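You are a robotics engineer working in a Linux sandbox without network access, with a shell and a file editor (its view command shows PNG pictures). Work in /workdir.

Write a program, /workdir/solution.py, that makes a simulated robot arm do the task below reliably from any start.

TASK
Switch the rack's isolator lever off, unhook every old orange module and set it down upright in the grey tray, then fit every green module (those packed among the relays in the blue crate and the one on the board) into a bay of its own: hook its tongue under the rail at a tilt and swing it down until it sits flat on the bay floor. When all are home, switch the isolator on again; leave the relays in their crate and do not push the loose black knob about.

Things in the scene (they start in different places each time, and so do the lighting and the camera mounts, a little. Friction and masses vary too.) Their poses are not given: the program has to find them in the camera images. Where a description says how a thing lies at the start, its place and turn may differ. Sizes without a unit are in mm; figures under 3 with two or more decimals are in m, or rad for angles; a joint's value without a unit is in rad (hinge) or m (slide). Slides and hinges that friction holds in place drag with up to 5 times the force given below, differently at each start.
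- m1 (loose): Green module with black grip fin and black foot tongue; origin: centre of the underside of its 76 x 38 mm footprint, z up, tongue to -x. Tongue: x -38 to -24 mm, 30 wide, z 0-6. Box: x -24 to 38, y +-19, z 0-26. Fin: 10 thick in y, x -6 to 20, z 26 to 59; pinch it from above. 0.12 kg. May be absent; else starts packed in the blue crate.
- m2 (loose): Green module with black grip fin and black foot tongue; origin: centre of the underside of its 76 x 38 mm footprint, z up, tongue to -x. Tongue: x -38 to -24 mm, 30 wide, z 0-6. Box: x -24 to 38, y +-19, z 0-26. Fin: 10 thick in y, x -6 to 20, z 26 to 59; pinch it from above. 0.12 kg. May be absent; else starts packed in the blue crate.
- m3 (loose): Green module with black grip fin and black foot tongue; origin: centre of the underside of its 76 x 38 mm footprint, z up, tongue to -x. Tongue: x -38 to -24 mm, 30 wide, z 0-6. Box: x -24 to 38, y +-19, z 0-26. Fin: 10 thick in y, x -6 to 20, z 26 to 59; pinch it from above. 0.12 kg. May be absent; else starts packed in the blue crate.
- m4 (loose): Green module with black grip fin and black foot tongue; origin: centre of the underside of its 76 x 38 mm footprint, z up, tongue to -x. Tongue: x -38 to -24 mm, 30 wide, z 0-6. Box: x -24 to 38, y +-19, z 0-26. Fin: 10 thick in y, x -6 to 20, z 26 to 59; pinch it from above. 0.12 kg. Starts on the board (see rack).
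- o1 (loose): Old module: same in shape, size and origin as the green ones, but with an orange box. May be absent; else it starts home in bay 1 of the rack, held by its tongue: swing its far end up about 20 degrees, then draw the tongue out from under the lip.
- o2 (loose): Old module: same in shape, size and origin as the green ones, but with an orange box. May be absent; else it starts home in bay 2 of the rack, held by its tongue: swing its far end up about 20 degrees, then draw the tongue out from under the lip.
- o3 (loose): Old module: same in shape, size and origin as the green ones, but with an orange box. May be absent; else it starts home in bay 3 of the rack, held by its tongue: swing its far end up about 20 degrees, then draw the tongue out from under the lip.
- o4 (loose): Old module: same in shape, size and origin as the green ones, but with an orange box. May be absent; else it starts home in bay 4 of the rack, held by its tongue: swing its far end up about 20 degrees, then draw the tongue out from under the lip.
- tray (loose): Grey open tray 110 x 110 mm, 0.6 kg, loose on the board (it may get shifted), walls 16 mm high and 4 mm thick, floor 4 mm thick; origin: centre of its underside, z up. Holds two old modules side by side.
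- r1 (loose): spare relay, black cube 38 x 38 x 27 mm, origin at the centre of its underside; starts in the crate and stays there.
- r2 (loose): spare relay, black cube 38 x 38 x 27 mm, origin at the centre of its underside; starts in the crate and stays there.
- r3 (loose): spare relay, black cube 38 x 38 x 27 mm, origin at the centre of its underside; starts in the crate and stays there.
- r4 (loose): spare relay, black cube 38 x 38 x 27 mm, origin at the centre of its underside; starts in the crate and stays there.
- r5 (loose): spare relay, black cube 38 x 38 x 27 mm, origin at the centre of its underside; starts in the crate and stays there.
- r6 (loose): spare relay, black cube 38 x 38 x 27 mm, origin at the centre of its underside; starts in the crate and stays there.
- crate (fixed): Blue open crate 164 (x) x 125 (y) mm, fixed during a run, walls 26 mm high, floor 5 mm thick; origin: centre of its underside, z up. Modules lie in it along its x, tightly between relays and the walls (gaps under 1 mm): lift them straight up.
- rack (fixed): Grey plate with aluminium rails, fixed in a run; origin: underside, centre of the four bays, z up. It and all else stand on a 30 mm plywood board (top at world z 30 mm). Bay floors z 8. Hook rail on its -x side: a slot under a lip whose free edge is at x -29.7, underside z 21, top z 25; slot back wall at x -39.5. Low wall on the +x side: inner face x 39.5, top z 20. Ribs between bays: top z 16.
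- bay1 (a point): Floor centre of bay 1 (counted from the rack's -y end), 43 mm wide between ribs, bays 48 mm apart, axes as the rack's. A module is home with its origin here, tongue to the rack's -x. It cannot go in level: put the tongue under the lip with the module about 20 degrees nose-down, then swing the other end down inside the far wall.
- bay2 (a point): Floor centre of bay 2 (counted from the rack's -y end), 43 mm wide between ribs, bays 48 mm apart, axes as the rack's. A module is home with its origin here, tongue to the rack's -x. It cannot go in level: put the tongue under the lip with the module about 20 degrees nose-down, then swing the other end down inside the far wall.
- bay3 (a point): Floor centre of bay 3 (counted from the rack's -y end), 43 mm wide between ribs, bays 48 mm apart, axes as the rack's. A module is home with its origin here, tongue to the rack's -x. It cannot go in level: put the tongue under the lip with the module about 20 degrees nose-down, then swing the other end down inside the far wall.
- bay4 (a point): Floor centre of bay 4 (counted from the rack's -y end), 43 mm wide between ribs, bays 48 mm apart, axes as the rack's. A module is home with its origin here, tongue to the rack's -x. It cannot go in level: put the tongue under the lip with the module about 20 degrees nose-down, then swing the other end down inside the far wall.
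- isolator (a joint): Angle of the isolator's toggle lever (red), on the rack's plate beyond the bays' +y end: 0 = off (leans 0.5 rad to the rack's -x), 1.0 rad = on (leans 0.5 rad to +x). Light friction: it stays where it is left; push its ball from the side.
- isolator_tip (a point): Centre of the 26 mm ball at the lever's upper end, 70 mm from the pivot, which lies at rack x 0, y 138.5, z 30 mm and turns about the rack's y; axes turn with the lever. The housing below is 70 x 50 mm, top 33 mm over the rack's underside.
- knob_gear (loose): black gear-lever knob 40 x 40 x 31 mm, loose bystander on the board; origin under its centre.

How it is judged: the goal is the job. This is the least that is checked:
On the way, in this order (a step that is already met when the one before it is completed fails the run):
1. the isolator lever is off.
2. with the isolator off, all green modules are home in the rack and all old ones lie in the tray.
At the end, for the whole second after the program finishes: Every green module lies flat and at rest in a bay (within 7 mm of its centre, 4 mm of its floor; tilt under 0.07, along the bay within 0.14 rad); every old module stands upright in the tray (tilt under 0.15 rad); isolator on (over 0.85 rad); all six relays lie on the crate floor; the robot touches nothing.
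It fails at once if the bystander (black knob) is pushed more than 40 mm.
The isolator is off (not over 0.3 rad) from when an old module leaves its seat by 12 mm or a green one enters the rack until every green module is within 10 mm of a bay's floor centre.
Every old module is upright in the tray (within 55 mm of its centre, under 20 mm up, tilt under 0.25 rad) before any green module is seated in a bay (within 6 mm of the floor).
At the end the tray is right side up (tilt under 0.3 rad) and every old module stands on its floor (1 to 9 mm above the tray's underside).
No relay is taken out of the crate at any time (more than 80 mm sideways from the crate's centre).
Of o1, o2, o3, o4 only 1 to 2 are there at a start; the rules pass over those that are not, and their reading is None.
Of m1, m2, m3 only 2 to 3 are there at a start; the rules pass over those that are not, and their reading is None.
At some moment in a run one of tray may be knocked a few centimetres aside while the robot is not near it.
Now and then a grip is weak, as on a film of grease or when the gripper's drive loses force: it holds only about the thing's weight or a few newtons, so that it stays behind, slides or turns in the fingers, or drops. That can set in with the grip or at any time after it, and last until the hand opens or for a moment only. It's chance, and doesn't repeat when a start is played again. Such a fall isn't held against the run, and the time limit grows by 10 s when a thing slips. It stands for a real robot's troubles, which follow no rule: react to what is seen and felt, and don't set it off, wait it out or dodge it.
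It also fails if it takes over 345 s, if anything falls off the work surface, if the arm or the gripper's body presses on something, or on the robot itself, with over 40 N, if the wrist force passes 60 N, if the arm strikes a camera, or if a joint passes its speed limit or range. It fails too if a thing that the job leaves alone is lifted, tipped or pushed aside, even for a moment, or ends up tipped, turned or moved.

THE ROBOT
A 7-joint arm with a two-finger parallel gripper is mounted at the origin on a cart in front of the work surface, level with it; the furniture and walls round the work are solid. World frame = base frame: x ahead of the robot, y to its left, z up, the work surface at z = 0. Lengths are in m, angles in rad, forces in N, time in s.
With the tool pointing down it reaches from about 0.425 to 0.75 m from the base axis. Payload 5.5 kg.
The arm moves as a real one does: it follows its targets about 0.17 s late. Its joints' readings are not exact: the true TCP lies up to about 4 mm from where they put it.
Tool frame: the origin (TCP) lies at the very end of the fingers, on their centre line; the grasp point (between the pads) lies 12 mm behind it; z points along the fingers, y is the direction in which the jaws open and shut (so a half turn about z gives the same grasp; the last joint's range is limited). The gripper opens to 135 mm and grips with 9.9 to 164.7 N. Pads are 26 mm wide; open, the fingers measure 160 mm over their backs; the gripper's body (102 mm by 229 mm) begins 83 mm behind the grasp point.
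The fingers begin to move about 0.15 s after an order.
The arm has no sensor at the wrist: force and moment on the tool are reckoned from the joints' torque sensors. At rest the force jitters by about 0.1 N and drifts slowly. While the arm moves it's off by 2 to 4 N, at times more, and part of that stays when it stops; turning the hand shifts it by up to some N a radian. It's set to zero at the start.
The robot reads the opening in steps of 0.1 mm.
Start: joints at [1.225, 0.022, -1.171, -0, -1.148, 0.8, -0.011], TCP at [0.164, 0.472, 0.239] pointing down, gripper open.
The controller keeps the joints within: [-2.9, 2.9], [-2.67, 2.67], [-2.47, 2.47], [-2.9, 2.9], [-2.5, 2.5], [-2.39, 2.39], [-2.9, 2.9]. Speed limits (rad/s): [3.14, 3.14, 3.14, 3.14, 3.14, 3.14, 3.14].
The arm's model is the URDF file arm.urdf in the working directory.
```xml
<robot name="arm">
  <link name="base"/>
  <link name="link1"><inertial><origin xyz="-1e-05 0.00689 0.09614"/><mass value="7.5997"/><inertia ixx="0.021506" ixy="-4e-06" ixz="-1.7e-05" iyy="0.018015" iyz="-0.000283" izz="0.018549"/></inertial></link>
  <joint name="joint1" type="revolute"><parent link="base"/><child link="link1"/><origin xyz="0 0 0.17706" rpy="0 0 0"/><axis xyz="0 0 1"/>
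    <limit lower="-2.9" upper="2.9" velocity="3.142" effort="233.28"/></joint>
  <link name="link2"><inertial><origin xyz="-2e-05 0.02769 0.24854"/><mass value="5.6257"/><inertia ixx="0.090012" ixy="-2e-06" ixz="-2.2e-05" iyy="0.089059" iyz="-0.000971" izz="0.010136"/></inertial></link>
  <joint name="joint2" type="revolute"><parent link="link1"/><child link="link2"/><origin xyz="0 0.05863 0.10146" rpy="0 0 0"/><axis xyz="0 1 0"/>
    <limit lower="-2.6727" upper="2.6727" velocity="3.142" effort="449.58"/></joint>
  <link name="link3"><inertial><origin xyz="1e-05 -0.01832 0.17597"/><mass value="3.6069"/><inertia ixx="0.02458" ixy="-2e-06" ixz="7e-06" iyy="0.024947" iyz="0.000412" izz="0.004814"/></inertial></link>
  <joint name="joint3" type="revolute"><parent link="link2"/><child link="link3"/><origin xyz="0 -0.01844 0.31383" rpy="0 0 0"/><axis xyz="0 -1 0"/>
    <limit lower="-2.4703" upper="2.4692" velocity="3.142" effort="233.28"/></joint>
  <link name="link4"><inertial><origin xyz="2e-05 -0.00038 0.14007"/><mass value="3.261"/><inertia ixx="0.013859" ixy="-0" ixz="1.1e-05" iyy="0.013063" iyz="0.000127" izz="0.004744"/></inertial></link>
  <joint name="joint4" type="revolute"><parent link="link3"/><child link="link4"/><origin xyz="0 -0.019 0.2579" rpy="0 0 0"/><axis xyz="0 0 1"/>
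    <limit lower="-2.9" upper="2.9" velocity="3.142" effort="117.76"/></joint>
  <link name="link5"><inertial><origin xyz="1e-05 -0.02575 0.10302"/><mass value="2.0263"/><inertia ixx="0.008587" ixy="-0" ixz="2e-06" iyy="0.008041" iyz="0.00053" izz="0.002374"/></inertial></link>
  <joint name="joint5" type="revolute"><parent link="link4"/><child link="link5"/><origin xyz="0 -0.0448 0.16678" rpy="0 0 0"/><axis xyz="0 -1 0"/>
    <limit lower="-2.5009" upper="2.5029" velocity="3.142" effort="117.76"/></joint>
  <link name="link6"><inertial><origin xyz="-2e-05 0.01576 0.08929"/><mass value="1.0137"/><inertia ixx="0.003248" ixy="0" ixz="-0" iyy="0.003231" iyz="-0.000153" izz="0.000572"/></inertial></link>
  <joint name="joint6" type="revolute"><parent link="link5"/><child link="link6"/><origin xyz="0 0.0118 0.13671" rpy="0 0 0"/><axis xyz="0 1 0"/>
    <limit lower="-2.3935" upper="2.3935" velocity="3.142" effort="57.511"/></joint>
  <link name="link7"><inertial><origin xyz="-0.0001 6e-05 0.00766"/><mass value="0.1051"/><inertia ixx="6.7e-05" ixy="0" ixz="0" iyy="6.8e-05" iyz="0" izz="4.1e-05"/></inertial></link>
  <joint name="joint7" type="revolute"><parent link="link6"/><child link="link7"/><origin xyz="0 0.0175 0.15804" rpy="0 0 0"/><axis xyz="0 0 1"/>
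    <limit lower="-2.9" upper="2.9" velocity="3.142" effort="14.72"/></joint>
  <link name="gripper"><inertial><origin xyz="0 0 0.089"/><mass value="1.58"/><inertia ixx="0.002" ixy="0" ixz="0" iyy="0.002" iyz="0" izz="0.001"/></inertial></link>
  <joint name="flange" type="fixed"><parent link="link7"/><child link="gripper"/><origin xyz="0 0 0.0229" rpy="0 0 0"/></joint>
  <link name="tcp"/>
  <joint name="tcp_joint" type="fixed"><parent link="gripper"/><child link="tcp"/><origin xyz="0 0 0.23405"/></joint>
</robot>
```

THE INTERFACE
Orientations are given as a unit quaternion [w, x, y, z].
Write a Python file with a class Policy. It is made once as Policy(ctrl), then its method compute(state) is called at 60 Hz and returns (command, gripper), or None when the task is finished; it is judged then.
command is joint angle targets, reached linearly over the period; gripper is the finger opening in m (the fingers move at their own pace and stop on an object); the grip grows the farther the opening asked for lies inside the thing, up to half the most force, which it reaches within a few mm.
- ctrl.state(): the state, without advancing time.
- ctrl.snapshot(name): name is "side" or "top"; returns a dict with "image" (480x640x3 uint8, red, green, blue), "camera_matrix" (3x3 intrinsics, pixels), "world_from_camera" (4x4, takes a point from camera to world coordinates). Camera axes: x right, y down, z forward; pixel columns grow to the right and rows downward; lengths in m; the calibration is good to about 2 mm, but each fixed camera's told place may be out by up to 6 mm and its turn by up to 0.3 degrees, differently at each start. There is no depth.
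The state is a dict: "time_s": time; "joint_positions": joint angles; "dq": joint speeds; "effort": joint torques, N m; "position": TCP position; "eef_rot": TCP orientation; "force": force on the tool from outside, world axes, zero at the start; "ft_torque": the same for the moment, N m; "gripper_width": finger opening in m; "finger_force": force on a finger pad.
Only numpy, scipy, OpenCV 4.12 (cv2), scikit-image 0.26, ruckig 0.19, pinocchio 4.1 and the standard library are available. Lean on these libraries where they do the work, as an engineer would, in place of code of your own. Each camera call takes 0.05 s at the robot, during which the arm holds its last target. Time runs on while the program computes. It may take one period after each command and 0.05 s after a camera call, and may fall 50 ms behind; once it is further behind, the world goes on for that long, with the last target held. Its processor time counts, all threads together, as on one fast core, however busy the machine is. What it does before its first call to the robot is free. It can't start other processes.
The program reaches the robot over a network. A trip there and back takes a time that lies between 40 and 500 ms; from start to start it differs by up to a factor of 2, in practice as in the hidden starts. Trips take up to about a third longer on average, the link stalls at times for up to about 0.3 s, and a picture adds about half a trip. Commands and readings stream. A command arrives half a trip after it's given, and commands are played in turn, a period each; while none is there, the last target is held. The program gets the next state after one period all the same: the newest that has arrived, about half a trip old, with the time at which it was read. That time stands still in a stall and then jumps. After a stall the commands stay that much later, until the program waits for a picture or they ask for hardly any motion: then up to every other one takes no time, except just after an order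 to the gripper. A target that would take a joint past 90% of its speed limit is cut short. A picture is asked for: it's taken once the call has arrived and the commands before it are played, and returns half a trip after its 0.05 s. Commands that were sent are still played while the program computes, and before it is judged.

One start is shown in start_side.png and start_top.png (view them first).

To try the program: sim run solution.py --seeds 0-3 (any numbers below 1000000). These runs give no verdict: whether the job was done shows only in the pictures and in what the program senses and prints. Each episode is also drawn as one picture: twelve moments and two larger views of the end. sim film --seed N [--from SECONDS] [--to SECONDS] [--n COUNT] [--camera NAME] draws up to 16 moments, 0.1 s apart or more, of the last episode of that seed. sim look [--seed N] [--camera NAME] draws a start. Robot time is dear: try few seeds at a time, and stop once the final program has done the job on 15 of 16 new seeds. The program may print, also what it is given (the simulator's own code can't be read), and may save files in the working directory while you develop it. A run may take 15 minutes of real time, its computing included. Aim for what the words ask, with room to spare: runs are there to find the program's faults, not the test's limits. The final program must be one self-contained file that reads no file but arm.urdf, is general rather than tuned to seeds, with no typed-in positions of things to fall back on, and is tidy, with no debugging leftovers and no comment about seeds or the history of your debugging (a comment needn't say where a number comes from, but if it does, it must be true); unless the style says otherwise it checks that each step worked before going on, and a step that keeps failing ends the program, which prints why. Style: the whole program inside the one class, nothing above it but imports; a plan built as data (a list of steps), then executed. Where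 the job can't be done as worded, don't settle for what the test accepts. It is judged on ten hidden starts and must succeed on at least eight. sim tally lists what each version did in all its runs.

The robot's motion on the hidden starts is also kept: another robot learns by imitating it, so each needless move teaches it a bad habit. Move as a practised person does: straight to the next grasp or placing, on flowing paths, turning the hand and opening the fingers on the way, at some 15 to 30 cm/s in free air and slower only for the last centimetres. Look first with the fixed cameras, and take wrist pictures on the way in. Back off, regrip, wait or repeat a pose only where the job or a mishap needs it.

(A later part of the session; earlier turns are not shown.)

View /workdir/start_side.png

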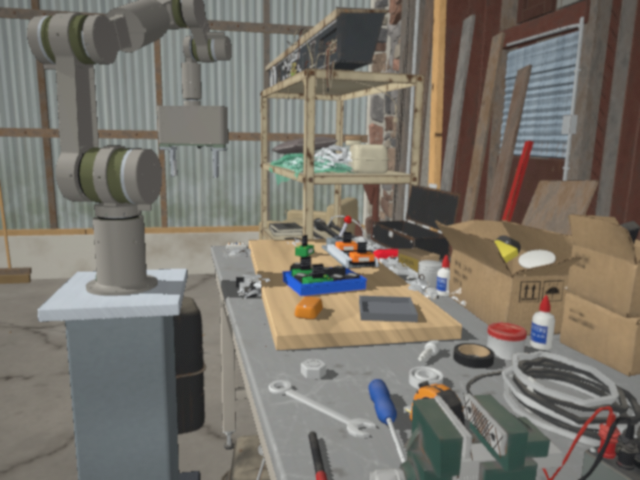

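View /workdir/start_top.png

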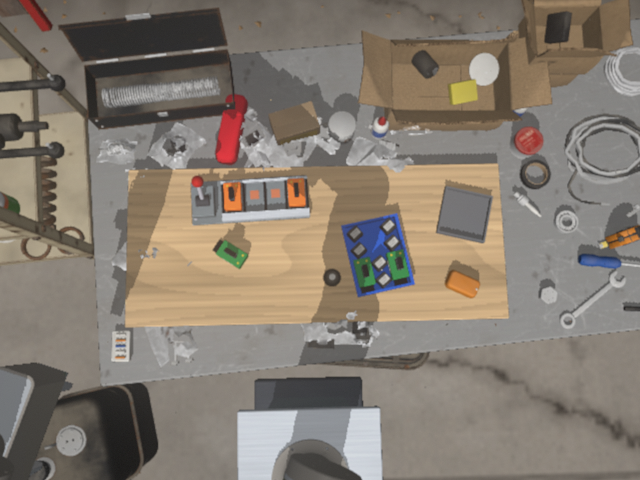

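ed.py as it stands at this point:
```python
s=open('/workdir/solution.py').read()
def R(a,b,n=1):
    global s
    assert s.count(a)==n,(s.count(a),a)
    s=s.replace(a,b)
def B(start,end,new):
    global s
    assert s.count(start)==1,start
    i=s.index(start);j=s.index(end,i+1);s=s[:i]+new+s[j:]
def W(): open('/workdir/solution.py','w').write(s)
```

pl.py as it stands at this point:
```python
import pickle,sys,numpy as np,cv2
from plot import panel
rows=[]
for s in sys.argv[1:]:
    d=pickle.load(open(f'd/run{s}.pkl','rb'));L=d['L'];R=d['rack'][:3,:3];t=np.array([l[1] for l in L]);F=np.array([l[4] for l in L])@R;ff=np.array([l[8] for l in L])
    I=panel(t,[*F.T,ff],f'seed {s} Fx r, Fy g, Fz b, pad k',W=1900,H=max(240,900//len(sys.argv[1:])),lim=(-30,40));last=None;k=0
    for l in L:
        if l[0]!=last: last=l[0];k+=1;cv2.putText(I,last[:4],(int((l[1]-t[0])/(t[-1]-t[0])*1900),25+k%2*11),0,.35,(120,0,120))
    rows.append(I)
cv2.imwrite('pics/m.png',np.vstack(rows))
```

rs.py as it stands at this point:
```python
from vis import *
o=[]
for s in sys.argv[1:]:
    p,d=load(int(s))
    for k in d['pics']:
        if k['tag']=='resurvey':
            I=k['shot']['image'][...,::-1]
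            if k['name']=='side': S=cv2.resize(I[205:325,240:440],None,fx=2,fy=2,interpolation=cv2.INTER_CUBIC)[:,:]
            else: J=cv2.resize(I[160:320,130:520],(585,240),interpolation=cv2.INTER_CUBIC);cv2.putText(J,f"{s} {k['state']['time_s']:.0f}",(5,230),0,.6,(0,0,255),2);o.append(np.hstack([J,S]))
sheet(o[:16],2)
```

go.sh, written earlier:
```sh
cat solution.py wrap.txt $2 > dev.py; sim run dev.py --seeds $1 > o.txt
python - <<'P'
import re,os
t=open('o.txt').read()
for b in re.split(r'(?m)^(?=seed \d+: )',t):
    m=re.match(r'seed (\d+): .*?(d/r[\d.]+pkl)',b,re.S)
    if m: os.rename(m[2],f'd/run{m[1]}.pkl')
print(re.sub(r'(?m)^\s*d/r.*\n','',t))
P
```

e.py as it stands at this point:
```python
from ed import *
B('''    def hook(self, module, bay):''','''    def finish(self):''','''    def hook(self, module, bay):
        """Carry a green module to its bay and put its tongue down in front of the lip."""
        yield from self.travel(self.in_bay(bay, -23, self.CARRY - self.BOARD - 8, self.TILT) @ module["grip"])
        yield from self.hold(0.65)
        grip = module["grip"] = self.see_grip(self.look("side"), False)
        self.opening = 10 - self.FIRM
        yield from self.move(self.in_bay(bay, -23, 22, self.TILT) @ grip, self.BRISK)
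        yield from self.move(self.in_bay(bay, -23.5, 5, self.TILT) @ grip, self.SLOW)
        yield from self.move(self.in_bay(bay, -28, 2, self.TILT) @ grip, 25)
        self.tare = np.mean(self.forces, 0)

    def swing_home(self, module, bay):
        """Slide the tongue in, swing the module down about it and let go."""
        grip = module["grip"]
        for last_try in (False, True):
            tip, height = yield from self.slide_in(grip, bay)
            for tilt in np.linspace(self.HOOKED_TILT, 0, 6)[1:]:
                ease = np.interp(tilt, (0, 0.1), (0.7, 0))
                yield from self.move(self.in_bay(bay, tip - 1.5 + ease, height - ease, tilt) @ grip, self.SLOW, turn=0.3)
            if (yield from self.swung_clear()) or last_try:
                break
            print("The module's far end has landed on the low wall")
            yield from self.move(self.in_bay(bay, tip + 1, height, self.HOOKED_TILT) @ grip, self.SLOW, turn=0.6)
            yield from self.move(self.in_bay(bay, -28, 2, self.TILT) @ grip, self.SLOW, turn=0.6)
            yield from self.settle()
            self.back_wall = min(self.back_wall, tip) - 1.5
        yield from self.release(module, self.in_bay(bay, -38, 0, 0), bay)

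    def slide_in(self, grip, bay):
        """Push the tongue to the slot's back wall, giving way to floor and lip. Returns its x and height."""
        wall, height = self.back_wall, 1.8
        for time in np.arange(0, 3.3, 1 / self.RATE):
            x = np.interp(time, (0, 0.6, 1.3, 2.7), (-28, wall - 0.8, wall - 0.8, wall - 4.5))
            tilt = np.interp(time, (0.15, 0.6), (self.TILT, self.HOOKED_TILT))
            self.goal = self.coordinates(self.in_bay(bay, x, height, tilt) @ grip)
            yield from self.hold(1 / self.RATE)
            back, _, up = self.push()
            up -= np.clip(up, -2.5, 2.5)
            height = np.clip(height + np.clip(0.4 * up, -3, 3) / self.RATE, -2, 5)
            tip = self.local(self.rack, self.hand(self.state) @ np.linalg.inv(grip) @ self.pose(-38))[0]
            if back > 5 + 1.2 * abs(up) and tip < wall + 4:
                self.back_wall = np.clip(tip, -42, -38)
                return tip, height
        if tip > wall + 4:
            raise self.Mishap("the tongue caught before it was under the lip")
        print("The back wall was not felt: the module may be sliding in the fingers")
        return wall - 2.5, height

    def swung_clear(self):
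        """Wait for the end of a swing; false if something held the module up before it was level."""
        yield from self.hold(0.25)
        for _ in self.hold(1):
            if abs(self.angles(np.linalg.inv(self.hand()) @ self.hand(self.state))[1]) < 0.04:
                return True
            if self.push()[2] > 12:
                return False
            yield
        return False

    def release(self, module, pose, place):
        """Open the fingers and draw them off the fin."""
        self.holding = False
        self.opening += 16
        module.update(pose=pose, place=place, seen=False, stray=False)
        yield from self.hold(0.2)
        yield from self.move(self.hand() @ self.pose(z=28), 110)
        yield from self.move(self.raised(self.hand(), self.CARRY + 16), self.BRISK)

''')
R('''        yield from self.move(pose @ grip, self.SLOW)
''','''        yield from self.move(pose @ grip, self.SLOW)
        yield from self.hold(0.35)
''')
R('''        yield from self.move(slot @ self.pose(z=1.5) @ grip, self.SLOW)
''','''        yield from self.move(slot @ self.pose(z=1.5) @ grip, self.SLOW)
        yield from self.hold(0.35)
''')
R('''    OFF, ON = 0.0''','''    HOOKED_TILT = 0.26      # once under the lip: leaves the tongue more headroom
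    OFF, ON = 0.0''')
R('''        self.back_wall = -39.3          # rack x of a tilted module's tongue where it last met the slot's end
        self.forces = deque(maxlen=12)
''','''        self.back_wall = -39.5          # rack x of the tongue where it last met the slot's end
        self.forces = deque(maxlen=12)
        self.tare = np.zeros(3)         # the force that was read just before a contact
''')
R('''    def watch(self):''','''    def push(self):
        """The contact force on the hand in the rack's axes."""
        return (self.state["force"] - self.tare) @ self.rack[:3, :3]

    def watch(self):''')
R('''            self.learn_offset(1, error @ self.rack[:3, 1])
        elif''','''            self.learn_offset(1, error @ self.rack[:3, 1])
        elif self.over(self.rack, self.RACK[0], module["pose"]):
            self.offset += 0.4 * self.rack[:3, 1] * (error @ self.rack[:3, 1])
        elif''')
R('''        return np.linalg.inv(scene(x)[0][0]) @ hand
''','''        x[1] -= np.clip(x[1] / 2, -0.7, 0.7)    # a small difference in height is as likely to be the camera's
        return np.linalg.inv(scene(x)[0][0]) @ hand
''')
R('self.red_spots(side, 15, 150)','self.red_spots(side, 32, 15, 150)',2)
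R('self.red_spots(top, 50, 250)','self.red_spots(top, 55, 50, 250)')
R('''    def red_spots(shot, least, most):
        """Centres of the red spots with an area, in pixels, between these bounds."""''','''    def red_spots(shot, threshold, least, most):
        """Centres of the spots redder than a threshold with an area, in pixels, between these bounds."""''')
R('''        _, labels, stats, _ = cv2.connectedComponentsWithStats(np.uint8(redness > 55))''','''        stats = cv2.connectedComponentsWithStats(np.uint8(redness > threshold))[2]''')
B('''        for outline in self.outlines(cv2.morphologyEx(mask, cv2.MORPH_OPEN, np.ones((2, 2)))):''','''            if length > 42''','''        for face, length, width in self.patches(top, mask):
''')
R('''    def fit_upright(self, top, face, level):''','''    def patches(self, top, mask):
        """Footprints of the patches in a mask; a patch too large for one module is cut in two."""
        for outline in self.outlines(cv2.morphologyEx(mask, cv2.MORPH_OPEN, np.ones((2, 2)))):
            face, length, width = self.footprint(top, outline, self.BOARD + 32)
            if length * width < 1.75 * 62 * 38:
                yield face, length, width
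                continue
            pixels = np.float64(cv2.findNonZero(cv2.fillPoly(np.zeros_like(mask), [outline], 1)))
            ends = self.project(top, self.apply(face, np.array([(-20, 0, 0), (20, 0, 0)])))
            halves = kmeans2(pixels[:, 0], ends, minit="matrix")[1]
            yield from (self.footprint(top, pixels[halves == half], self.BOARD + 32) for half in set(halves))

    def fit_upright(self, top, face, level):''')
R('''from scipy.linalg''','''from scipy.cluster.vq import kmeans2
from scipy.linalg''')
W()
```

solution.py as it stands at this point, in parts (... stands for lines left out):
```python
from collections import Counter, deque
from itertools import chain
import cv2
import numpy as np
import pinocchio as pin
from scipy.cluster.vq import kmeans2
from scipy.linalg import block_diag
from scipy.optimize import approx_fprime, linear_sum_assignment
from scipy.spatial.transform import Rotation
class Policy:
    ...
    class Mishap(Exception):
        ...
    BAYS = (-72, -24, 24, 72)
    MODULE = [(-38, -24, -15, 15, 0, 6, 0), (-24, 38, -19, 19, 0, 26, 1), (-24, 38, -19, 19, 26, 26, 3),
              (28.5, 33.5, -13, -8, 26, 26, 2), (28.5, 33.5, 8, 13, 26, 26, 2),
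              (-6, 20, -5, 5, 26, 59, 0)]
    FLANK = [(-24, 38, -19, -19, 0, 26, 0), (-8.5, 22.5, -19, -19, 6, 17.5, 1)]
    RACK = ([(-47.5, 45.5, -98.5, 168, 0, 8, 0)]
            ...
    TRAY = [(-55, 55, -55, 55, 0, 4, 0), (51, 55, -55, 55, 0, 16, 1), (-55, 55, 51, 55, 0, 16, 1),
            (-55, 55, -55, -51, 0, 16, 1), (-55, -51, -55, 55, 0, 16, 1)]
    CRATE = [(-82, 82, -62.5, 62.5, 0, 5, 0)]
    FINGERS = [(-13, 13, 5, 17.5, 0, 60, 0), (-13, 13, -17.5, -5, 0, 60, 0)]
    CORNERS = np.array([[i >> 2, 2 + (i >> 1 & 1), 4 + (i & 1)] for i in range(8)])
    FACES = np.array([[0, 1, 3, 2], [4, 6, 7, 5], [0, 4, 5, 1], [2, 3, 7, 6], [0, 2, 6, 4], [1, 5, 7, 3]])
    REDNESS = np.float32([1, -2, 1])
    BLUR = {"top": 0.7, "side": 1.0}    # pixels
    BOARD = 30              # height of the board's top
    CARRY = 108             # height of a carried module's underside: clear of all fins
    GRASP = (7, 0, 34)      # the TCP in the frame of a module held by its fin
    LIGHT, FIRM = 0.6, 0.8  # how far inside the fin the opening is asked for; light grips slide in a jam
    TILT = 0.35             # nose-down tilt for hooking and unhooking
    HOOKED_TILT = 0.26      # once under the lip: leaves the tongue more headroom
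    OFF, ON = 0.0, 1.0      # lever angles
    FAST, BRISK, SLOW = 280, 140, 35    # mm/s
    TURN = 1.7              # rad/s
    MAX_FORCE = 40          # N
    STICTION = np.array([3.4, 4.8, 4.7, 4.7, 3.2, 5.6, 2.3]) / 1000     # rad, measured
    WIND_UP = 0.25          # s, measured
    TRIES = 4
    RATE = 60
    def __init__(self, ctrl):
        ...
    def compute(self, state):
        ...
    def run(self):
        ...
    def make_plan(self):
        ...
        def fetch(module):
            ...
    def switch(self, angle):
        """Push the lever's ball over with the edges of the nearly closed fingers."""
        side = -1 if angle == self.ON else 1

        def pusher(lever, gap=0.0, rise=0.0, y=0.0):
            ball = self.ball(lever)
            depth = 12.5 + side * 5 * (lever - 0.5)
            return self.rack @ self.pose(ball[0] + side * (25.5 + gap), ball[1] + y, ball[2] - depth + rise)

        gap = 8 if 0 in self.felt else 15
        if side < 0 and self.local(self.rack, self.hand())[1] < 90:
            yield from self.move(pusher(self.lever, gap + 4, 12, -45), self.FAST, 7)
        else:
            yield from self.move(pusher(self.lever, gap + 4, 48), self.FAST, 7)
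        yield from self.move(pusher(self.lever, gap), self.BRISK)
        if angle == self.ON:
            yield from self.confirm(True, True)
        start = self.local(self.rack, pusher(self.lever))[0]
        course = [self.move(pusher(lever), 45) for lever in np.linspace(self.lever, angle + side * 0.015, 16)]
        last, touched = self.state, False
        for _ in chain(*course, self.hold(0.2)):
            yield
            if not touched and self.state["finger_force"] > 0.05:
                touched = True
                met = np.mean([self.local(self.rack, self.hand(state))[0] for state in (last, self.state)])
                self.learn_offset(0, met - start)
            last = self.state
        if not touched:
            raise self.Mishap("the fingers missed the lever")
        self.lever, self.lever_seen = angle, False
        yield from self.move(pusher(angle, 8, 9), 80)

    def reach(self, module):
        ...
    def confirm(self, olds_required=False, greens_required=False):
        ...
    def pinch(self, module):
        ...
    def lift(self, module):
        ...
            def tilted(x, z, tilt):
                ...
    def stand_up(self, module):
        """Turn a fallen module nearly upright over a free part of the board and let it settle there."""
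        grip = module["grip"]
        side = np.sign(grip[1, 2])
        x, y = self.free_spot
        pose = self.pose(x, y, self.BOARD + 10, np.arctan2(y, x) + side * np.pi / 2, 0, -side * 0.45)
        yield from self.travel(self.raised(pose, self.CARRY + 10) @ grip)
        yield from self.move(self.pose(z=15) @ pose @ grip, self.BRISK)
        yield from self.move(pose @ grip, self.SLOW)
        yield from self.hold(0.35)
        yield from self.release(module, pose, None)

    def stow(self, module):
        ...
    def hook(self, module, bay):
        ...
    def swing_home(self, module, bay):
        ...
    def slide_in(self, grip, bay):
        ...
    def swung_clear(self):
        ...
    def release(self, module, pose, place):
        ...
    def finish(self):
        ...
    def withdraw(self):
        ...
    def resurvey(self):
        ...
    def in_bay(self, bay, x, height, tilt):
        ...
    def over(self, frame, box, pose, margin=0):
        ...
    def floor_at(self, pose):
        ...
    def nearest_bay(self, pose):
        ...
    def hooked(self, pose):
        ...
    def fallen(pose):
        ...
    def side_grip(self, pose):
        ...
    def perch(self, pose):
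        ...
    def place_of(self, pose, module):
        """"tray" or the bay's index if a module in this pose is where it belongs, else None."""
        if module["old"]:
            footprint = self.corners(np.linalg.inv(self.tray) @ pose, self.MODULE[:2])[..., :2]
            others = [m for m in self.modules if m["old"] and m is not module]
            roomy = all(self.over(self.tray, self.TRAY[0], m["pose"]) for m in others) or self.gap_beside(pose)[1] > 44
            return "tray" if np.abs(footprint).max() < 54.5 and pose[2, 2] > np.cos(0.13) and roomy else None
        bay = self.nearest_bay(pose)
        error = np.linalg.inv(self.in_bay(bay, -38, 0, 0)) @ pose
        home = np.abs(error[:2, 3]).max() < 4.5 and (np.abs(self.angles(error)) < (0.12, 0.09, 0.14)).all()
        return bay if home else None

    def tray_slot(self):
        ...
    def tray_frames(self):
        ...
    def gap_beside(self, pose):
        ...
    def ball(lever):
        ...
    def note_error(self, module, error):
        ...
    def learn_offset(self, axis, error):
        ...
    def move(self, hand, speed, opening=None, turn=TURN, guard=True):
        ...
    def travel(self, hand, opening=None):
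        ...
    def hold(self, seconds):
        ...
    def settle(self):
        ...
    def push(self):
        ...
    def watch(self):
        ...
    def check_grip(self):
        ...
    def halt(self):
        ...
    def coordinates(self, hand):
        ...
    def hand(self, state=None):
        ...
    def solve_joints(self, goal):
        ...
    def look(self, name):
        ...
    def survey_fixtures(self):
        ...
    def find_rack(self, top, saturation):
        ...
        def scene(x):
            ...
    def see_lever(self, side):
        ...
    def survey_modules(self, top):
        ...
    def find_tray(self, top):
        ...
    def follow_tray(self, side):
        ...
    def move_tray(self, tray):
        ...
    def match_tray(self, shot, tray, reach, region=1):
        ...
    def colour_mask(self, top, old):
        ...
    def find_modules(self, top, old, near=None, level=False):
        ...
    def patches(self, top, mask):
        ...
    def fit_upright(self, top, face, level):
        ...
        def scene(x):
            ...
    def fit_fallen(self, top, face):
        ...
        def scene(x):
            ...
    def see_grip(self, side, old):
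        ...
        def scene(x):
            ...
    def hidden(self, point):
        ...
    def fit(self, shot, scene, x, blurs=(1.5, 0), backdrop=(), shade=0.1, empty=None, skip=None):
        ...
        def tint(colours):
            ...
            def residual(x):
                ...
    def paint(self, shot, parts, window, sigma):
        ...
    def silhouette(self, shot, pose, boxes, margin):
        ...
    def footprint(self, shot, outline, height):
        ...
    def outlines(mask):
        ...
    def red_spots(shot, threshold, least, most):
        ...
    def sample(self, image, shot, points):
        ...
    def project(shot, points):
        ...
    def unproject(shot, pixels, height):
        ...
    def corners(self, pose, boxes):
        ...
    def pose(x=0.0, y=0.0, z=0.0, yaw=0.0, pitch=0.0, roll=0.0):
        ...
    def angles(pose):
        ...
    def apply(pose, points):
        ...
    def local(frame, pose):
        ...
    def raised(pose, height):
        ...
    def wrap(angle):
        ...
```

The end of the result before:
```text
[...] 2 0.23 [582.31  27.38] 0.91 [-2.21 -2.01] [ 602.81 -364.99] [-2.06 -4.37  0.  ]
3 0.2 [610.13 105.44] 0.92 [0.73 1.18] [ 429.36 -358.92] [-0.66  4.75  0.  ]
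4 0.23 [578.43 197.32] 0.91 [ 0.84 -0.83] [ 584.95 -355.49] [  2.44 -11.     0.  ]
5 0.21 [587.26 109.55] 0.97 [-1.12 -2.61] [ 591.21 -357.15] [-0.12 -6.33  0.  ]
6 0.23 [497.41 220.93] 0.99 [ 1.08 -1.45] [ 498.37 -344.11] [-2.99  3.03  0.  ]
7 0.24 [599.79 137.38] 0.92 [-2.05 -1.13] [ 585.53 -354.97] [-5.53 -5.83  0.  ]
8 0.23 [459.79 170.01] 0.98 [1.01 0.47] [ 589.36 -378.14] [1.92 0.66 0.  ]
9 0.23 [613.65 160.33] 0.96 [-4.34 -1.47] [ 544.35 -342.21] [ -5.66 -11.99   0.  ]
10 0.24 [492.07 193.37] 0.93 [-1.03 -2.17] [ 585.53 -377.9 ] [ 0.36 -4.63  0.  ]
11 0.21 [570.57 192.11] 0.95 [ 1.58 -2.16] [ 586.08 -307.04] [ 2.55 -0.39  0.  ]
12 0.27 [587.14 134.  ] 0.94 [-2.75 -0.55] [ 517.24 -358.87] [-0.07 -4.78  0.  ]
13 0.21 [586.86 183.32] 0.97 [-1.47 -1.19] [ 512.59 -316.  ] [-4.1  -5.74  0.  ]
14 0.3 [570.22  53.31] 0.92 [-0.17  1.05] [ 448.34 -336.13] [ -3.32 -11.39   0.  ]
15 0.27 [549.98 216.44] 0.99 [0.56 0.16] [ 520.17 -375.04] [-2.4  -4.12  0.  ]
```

```bash
cd /workdir && export OMP_NUM_THREADS=1; cat > e.py <<'E'
from ed import *
R('1.75 * 62 * 38','1.55 * 62 * 38')
R('angle + side * 0.015, 16','angle, 16')
W()
E
python e.py; python - <<'E'
s=open('wrap.txt').read()
s=s.replace('''    def swing_home(s,m,b):
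        print('  tip',round(m['tip'],1)); return (yield from super().swing_home(m,b))
''','''    def slide_in(s,g,b):
        r=yield from super().slide_in(g,b); print('  tip,height',np.round(r,1),s.push().round(1)); return r
''')
open('wrap.txt','w').write(s)
E
bash go.sh 9,12,13; python pl.py 9 12 13
```

View /workdir/pics/m.png

```text
seed 9: ran (64.48 s, 0.71 s of it while the program computed)
  peaks (forces smoothed over 0.04 s; joint_speed as a share of its limit): {'wrist_N': 18.71, 'joint_speed': 0.47}
  printed:
      offset axis 0: -10.5
      felt [ 0.3 -2.7] at [611. 184.]
      offset axis 1: -2.7
      14.1 grip [-1.   0.  -0.6] 0.0
      19.1 place True tray [ -0.2 -25.4   4. ] [-0.01  0.    0.  ]
      felt [-0.  0.] at [616. 136.]
      24.6 grip [-0.8  0.  -0.1] 0.0
      29.3 place True tray [-0.5 20.7  4. ] [-0.01  0.    0.  ]
      felt [1.  0.8] at [471. 120.]
      32.6 grip [ 4.3 -0.  -0.6] 0.081
      tip,height [-39.    0.3] [ 5.1  0.5 -0.3]
      39.3 place False 3 [-0.   1.   1.7] [ 0.   -0.02  0.04]
      felt [-0.2  1.3] at [471. -27.]
      42.7 grip [ 2.9 -0.   0.4] 0.0
      tip,height [-41.2   1.8] [ 5.1 -0.7  0.8]
      50.5 place False 2 [-1.7  2.6  1.7] [-0.   -0.03  0.03]
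      felt [-0.  0.] at [ 483. -101.]
      53.8 grip [1.5 0.  0.6] -0.0
      tip,height [-40.5   1.8] [ 5.   1.5 -1. ]
      59.9 place False 0 [-0.9 -0.4  2.4] [ 0.   -0.06  0.01]
      offset axis 0: 2.4
    Done: the green modules are home, the old ones in the tray, the isolator is on
seed 12: ran (80.79 s, 0.94 s of it while the program computed)
  peaks (forces smoothed over 0.04 s; joint_speed as a share of its limit): {'wrist_N': 16.63, 'joint_speed': 0.71}
  printed:
      offset axis 0: -1.6
      felt [-0.7 -5.7] at [597. 205.]
      offset axis 1: -5.7
    The tray has been knocked aside
      14.3 grip [-0.6  0.   0.5] 0.0
      20.3 place True tray [-28.7  -0.5   4. ] [-1.5  0.   0. ]
      felt [0. 0.] at [590. 158.]
      25.9 grip [ 0.5 -0.  -0.1] 0.0
      31.3 place True tray [20.5 -0.6  4. ] [-1.58  0.    0.  ]
      felt [0.1 0.2] at [400. 225.]
      35.9 grip [2. 0. 0.] -0.0
      tip,height [-37.7   1.8] [ 5.5 -0.6 -1.9]
      42.6 place False 3 [-1.3  1.   1.8] [ 0.   -0.02  0.04]
      felt [0.2 1. ] at [508. -90.]
      46.2 grip [-0.2  0.  -0.3] 0.0
      tip,height [-39.3   1.8] [ 5.1  1.5 -0.3]
      53.9 place False 2 [-2.   1.9  1.7] [ 0.   -0.03  0.04]
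      felt [0.  0.3] at [ 580. -140.]
      57.4 grip [1.3 0.  0.5] 0.0
    The back wall was not felt: the module may be sliding in the fingers
      tip,height [-41.8   1.8] [ 2.9 -0.8 -0.9]
      66.1 place False 1 [-1.5  1.   2.4] [ 0.   -0.04  0.05]
      felt [0.  0.2] at [ 496. -165.]
      69.6 grip [-0.3  0.   0.5] 0.0
      tip,height [-39.3   1.8] [5.  1.5 0.8]
      76.0 place False 0 [-2.1 -0.7  0.8] [-0.   -0.02 -0.  ]
      offset axis 0: 1.8
    Done: the green modules are home, the old ones in the tray, the isolator is on
seed 13: ran (57.73 s, 0.34 s of it while the program computed)
  peaks (forces smoothed over 0.04 s; joint_speed as a share of its limit): {'wrist_N': 17.41, 'joint_speed': 0.71}
  printed:
      offset axis 0: -5.7
      felt [-0.5 -5. ] at [594. 255.]
      offset axis 1: -5.0
      14.7 grip [-3.   0.  -0.6] -0.0
      19.9 place True tray [ 0.7 -1.7  4. ] [-0.  0.  0.]
      felt [-0.6  0.4] at [458. 173.]
      23.4 grip [ 2.4  0.  -0.3] -0.098
    The back wall was not felt: the module may be sliding in the fingers
      tip,height [-42.    1.8] [1.6 2.5 0.5]
      32.1 place False 3 [-0.1  1.1  1. ] [0.02 0.01 0.03]
      felt [0.3 1.5] at [488.  -8.]
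      35.6 grip [ 0.3  0.  -1.6] 0.0
      tip,height [-39.    1.8] [ 5.   1.3 -1.8]
      42.7 place False 2 [-1.6  0.3  1.1] [ 0.01 -0.01  0.03]
      felt [0.2 0.9] at [473. -82.]
      46.2 grip [ 0.9  0.  -0.2] -0.0
      tip,height [-39.8   1.8] [ 6.1  0.5 -0.4]
      53.2 place False 0 [-1.9  0.6  0.6] [ 0.01 -0.01  0.02]
      offset axis 0: 1.9
    Done: the green modules are home, the old ones in the tray, the isolator is on
seed 9 drawn, picture: /workdir/pics/film_49_9.png
seed 12 drawn, picture: /workdir/pics/film_49_12.png
seed 13 drawn, picture: /workdir/pics/film_49_13.png
3 run
```

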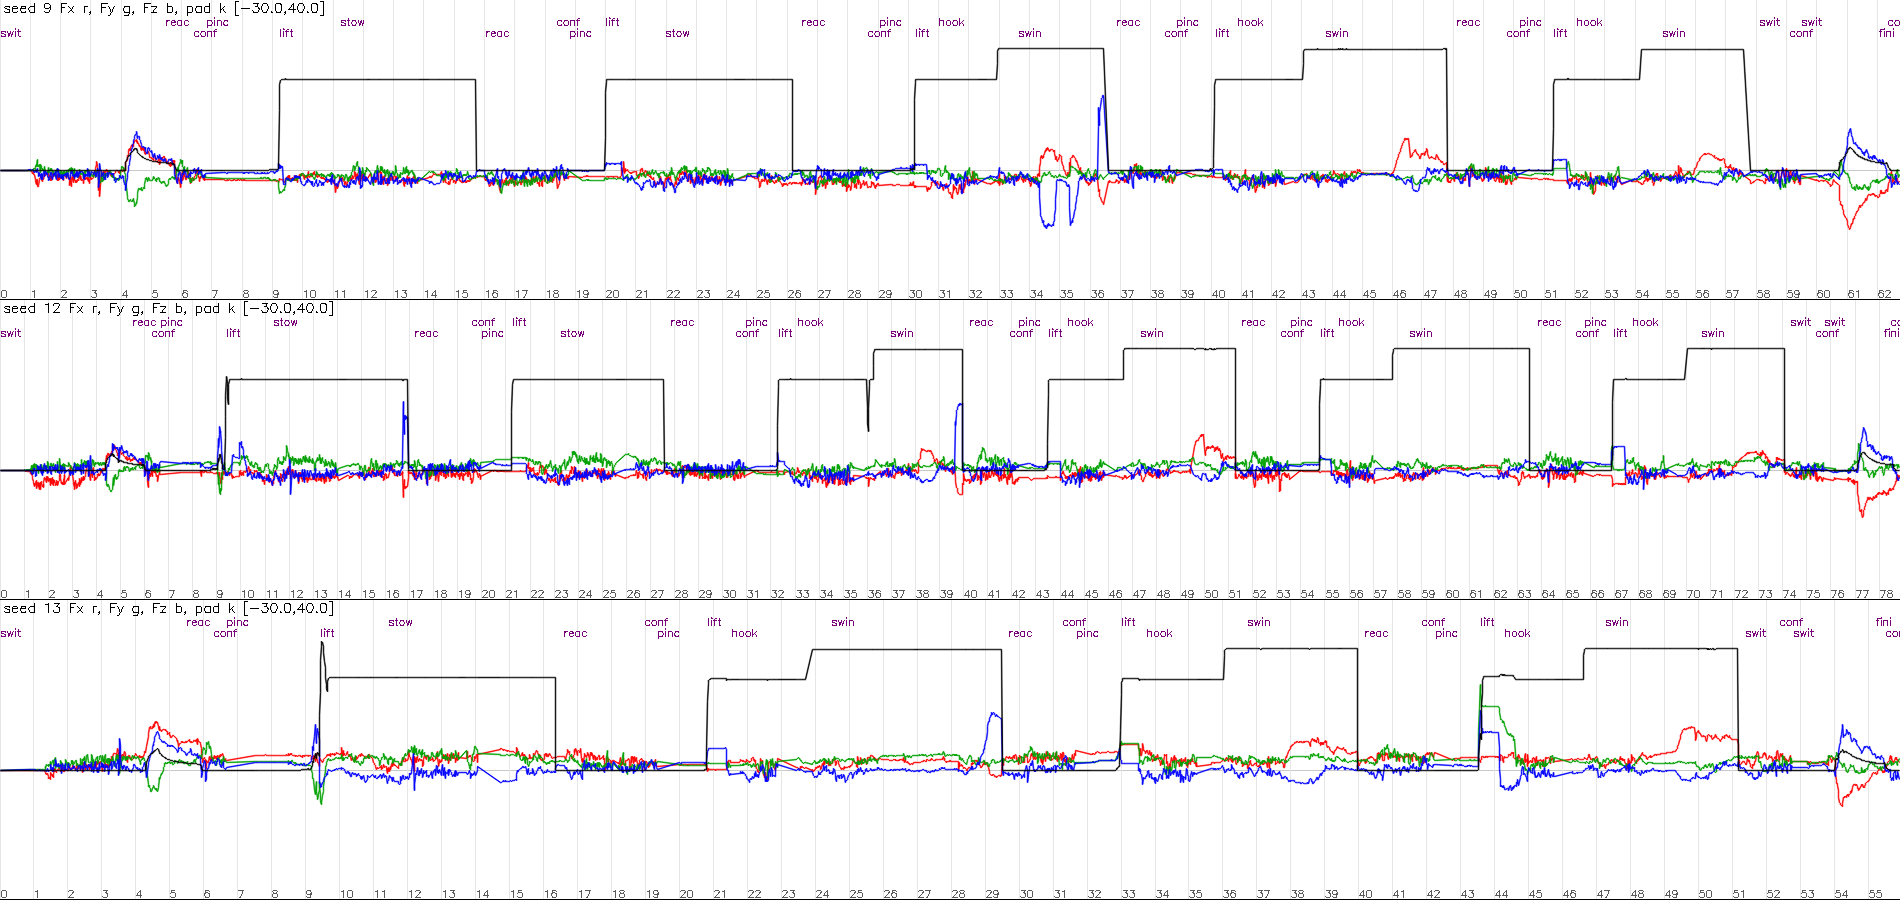

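```bash
cd /workdir && export OMP_NUM_THREADS=1; sed -i 's/(0.12, 0.09, 0.14)/(0.12, 0.1, 0.14)/' solution.py; bash go.sh 8,11,14 drop.txt; python rs.py 8 11 14
```

View /workdir/pics/m.png

```text
seed 8: stopped at 39.87 s: the arm or the gripper's body pressed on something with over 40 N (gripper body/arm wrist3 on m2_c2) (39.87 s, 0.54 s of it while the program computed)
  peaks (forces smoothed over 0.04 s; joint_speed as a share of its limit): {'wrist_N': 42.05, 'joint_speed': 0.82}
  printed:
      offset axis 0: -1.2
      felt [-0.1  1.1] at [468.  98.]
      offset axis 1: 1.2
    11.2 s, stow: there is no module between the fingers
      12.3 INJECT drop at [401. 148. 180.]
      14.7 place True None [-242.1  429.     8.5] [ 0.42 -0.01 -0.01]
      14.7 place False None [  45.6 -112.3   -8. ] [-3.05  0.    0.  ]
      felt [-0.2  1.8] at [468.  98.]
      21.7 INJECT drop at [ 570. -269.  143.]
    22.5 s, stow: there is no module between the fingers
      25.5 place True None [-44.6  85.   19. ] [ 0.04 -0.    1.57]
      25.5 place False None [  45.6 -112.2   -8. ] [-3.04  0.    0.  ]
      felt [-6.   0.6] at [ 574. -263.]
seed 11: ran (97.29 s, 0.98 s of it while the program computed)
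  peaks (forces smoothed over 0.04 s; joint_speed as a share of its limit): {'wrist_N': 13.97, 'joint_speed': 0.51}
  printed:
      offset axis 0: 7.4
      felt [0.1 0.6] at [575. 216.]
      offset axis 1: 0.6
      12.4 INJECT drop at [ 600. -110.  144.]
    13.2 s, stow: there is no module between the fingers
      16.4 place True None [ 95.3 186.6   0. ] [ 0.03 -0.    0.  ]
      16.4 place False None [-170.8   20.9   -8. ] [-1.86  0.    0.  ]
      felt [-0.3  0.8] at [605. -98.]
    The tray has been knocked aside
      28.7 grip [-4.3  0.  -1.1] 0.0
      29.2 INJECT drop at [ 588. -275.  115.]
    29.9 s, stow: there is no module between the fingers
      33.5 place False None [-170.8   20.8   -8. ] [-1.85  0.    0.  ]
      felt [-0.9  0.4] at [402. 220.]
      39.1 INJECT drop at [509. 239. 149.]
    39.8 s, hook: there is no module between the fingers
      42.9 place False None [-91.1   3.6  -8. ] [-1.08  0.    0.  ]
      felt [-0.1 -0. ] at [486. 236.]
    52.3 s, hook: there is no module between the fingers
      55.6 place False None [-99.2 -13.7  -8. ] [-1.4  0.   0. ]
      felt [-0.3  0. ] at [475. 220.]
      66.3 grip [ 0.1  0.  -1.7] 0.0
      tip,height [-38.5   1.8] [ 5.4 -0.3 -0.4]
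      72.7 place False 3 [-1.6  1.2  1.1] [ 0.01 -0.01  0.04]
      felt [0.1 0.8] at [446.   2.]
      76.2 grip [ 1.1 -0.  -1.2] 0.0
      tip,height [-38.7   1.8] [ 5.   0.8 -0.4]
      83.5 place False 2 [-1.9  1.   1.2] [ 0.   -0.01  0.04]
      felt [0.1 0.4] at [434. -73.]
      86.9 grip [-1.4  0.  -2. ] -0.0
      tip,height [-37.4   1.8] [5.3 0.6 0.1]
      92.8 place False 0 [-2.1  0.8  1.5] [ 0.   -0.02  0.03]
      offset axis 0: 1.1
    Done: the green modules are home, the old ones in the tray, the isolator is on
seed 14: stopped at 28.57 s: the arm or the gripper's body pressed on something with over 40 N (gripper body/arm wrist3 on board_c0) (28.57 s, 0.51 s of it while the program computed)
  peaks (forces smoothed over 0.04 s; joint_speed as a share of its limit): {'wrist_N': 50.17, 'joint_speed': 0.8}
  printed:
      offset axis 0: 0.6
      felt [ 1.3 -8.5] at [560. 125.]
      offset axis 1: -8.6
      11.2 INJECT drop at [550.  15. 146.]
    11.9 s, stow: there is no module between the fingers
      14.8 place True None [-91.9 379.2  27. ] [ 0.79 -0.    1.57]
      14.8 place False None [-153.    86.5   -8. ] [-1.09  0.    0.  ]
      felt [-4.6 -1. ] at [574.  33.]
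seed 8 drawn, picture: /workdir/pics/film_52_8.png
seed 11 drawn, picture: /workdir/pics/film_52_11.png
seed 14 drawn, picture: /workdir/pics/film_52_14.png
3 run
```

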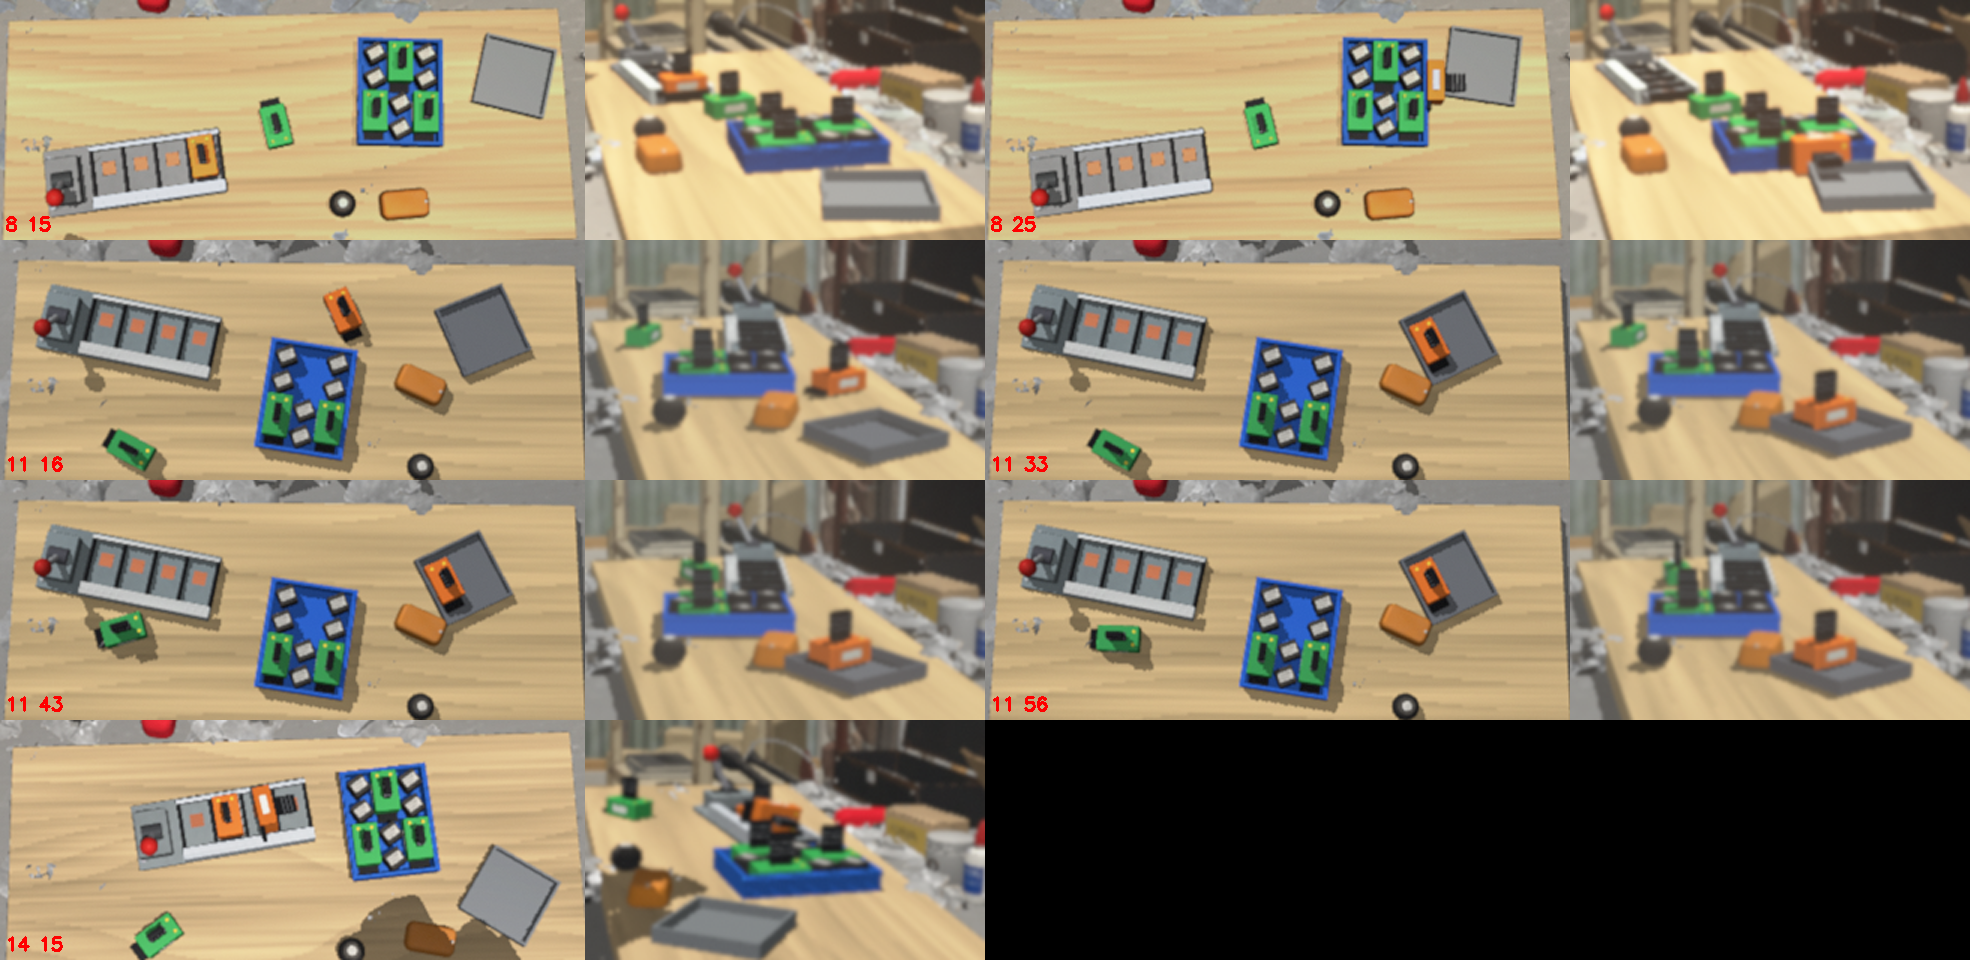

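```bash
cd /workdir && export OMP_NUM_THREADS=1; sed -i 's/0, -side \* 0.45)/0, side * 0.5)/' solution.py; cat > drop2.txt <<'E'
_Q = Policy
class Policy(_Q):
    timer = None
    def compute(s, st):
        r = super().compute(st)
        if r is None: return r
        if s.timer is None and s.tag == 'stow' and s.goal[1] < (16 if s.rack[0,3] > 500 else -268):
            s.timer = 0; print(f"  {st['time_s']:.1f} INJECT drop at", s.goal[:3].round())
        if s.timer is not None:
            s.timer += 1
            if s.timer < 13 and s.holding: return r[0], .0125
        return r
E
bash go.sh 8,14 drop2.txt; python rs.py 8 14
```

View /workdir/pics/m.png

```text
seed 8: ran (108.56 s, 1.16 s of it while the program computed)
  peaks (forces smoothed over 0.04 s; joint_speed as a share of its limit): {'wrist_N': 24.28, 'joint_speed': 0.79}
  printed:
      offset axis 0: -1.2
      felt [-0.1  1.1] at [468.  98.]
      offset axis 1: 1.1
      12.3 INJECT drop at [ 570. -270.  143.]
    13.1 s, stow: there is no module between the fingers
      16.2 place True None [-49.5  86.7  19. ] [ 0.06 -0.    1.57]
      16.2 place False None [  45.5 -112.3   -8. ] [-3.05  0.    0.  ]
      felt [-3.3  0.7] at [ 564. -282.]
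      30.1 place True None [-169.6  -50.8    0. ] [ 1.2 -0.   0. ]
      30.1 place False None [  45.5 -112.3   -8. ] [-3.05  0.    0.  ]
      felt [-0.4  0.3] at [ 439. -345.]
      40.3 grip [-1.7  0.  -1.3] 0.0
      45.0 place True tray [ 0.9 -0.1  4. ] [-0.01  0.    0.  ]
      49.9 grip [ 1.4 -0.  -0.5] 0.0
      tip,height [-40.1   1.8] [5.3 0.6 0.2]
      57.7 place False 3 [-1.9  1.9  0.3] [0.01 0.   0.01]
      felt [-0.  -0.1] at [ 530. -158.]
      61.4 grip [ 1.6  0.  -0.4] 0.1
      tip,height [-38.3   0.8] [ 8.  -0.9 -4.9]
      68.4 place False 2 [-0.3  1.1  0.8] [ 0.01 -0.01  0.02]
      felt [0.  0.5] at [ 606. -201.]
      72.2 grip [ 0.9  0.  -0.2] -0.0
      tip,height [-39.3   1.8] [ 5.1 -0.3  1.2]
      80.0 place False 1 [-1.4  1.4  1.3] [ 0.   -0.03  0.01]
      felt [0.  0.1] at [ 526. -234.]
    81.7 s, hook: there is no module between the fingers
      84.6 place False None [  20.3 -337.4   -3. ] [-0.16  0.    0.  ]
      felt [0.  0.4] at [ 526. -234.]
    88.7 s, hook: there is no module between the fingers
      91.8 place False None [  20.2 -337.3   -3. ] [-0.16  0.    0.  ]
      felt [0.  0.3] at [ 526. -234.]
      98.1 grip [-0.5  0.  -0.3] -0.0
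      tip,height [-39.    1.8] [ 5.2  0.8 -0.9]
      104.1 place False 0 [-1.1  0.1  1.5] [-0.   -0.04  0.01]
      offset axis 0: 0.1
    Done: the green modules are home, the old ones in the tray, the isolator is on
seed 14: ran (102.5 s, 1.27 s of it while the program computed)
  peaks (forces smoothed over 0.04 s; joint_speed as a share of its limit): {'wrist_N': 32.17, 'joint_speed': 0.78}
  printed:
      offset axis 0: 0.2
      felt [ 1.3 -8.6] at [560. 125.]
      offset axis 1: -8.7
      11.2 INJECT drop at [550.  15. 146.]
    12.0 s, stow: there is no module between the fingers
      14.9 place True None [-99.3 375.3  27. ] [ 0.65 -0.    1.57]
      14.9 place False None [-153.    86.5   -8. ] [-1.09  0.    0.  ]
      felt [-0. -0.] at [565.  34.]
      31.6 place True None [-156.1  294.7    0. ] [ 1.99 -0.    0.  ]
      31.6 place False None [-153.    86.5   -8. ] [-1.09  0.    0.  ]
      felt [-2.1  0.3] at [488. -53.]
      43.1 grip [-6.7  0.  -2.2] -0.0
      48.2 place True tray [ -1.9 -23.9   4. ] [-0.01  0.    0.  ]
      felt [-0.2  1. ] at [567.  77.]
      53.6 grip [-4.8 -0.  -0.6] 0.0
      58.9 place True tray [ 1.3 23.6  4. ] [ 0.01 -0.    0.  ]
      felt [-0.2 -0.2] at [395. 187.]
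      62.2 grip [-0.1  0.  -1.4] 0.0
      tip,height [-38.5   1.8] [ 5.  -1.5 -0.2]
      68.5 place False 3 [-1.2  0.4  1.7] [ 0.01 -0.03  0.02]
      felt [-0.1  1.1] at [ 519. -127.]
      71.8 grip [1.8 0.  1.3] -0.084
      tip,height [-40.4   4.4] [ 5.  -1.3 -1.1]
      79.4 place False 2 [-1.3 -0.8  0.8] [ 0.01 -0.02 -0.  ]
      felt [-0.1  1. ] at [ 599. -157.]
      82.7 grip [-0.7 -0.   4.7] 0.0
      tip,height [-38.9   1.8] [ 5.  -1.3 -1.2]
      89.0 place False 1 [-1.4  0.5  1.8] [ 0.   -0.03  0.03]
      felt [-0.   0.1] at [ 526. -202.]
      92.2 grip [0.2 0.  0.2] 0.0
      tip,height [-37.9   1.8] [5.3 0.5 0.1]
      98.0 place False 0 [-1.4  1.4  2.8] [ 0.01 -0.05  0.04]
      offset axis 0: 0.0
    Done: the green modules are home, the old ones in the tray, the isolator is on
seed 8 drawn, picture: /workdir/pics/film_54_8.png
seed 14 drawn, picture: /workdir/pics/film_54_14.png
2 run
```

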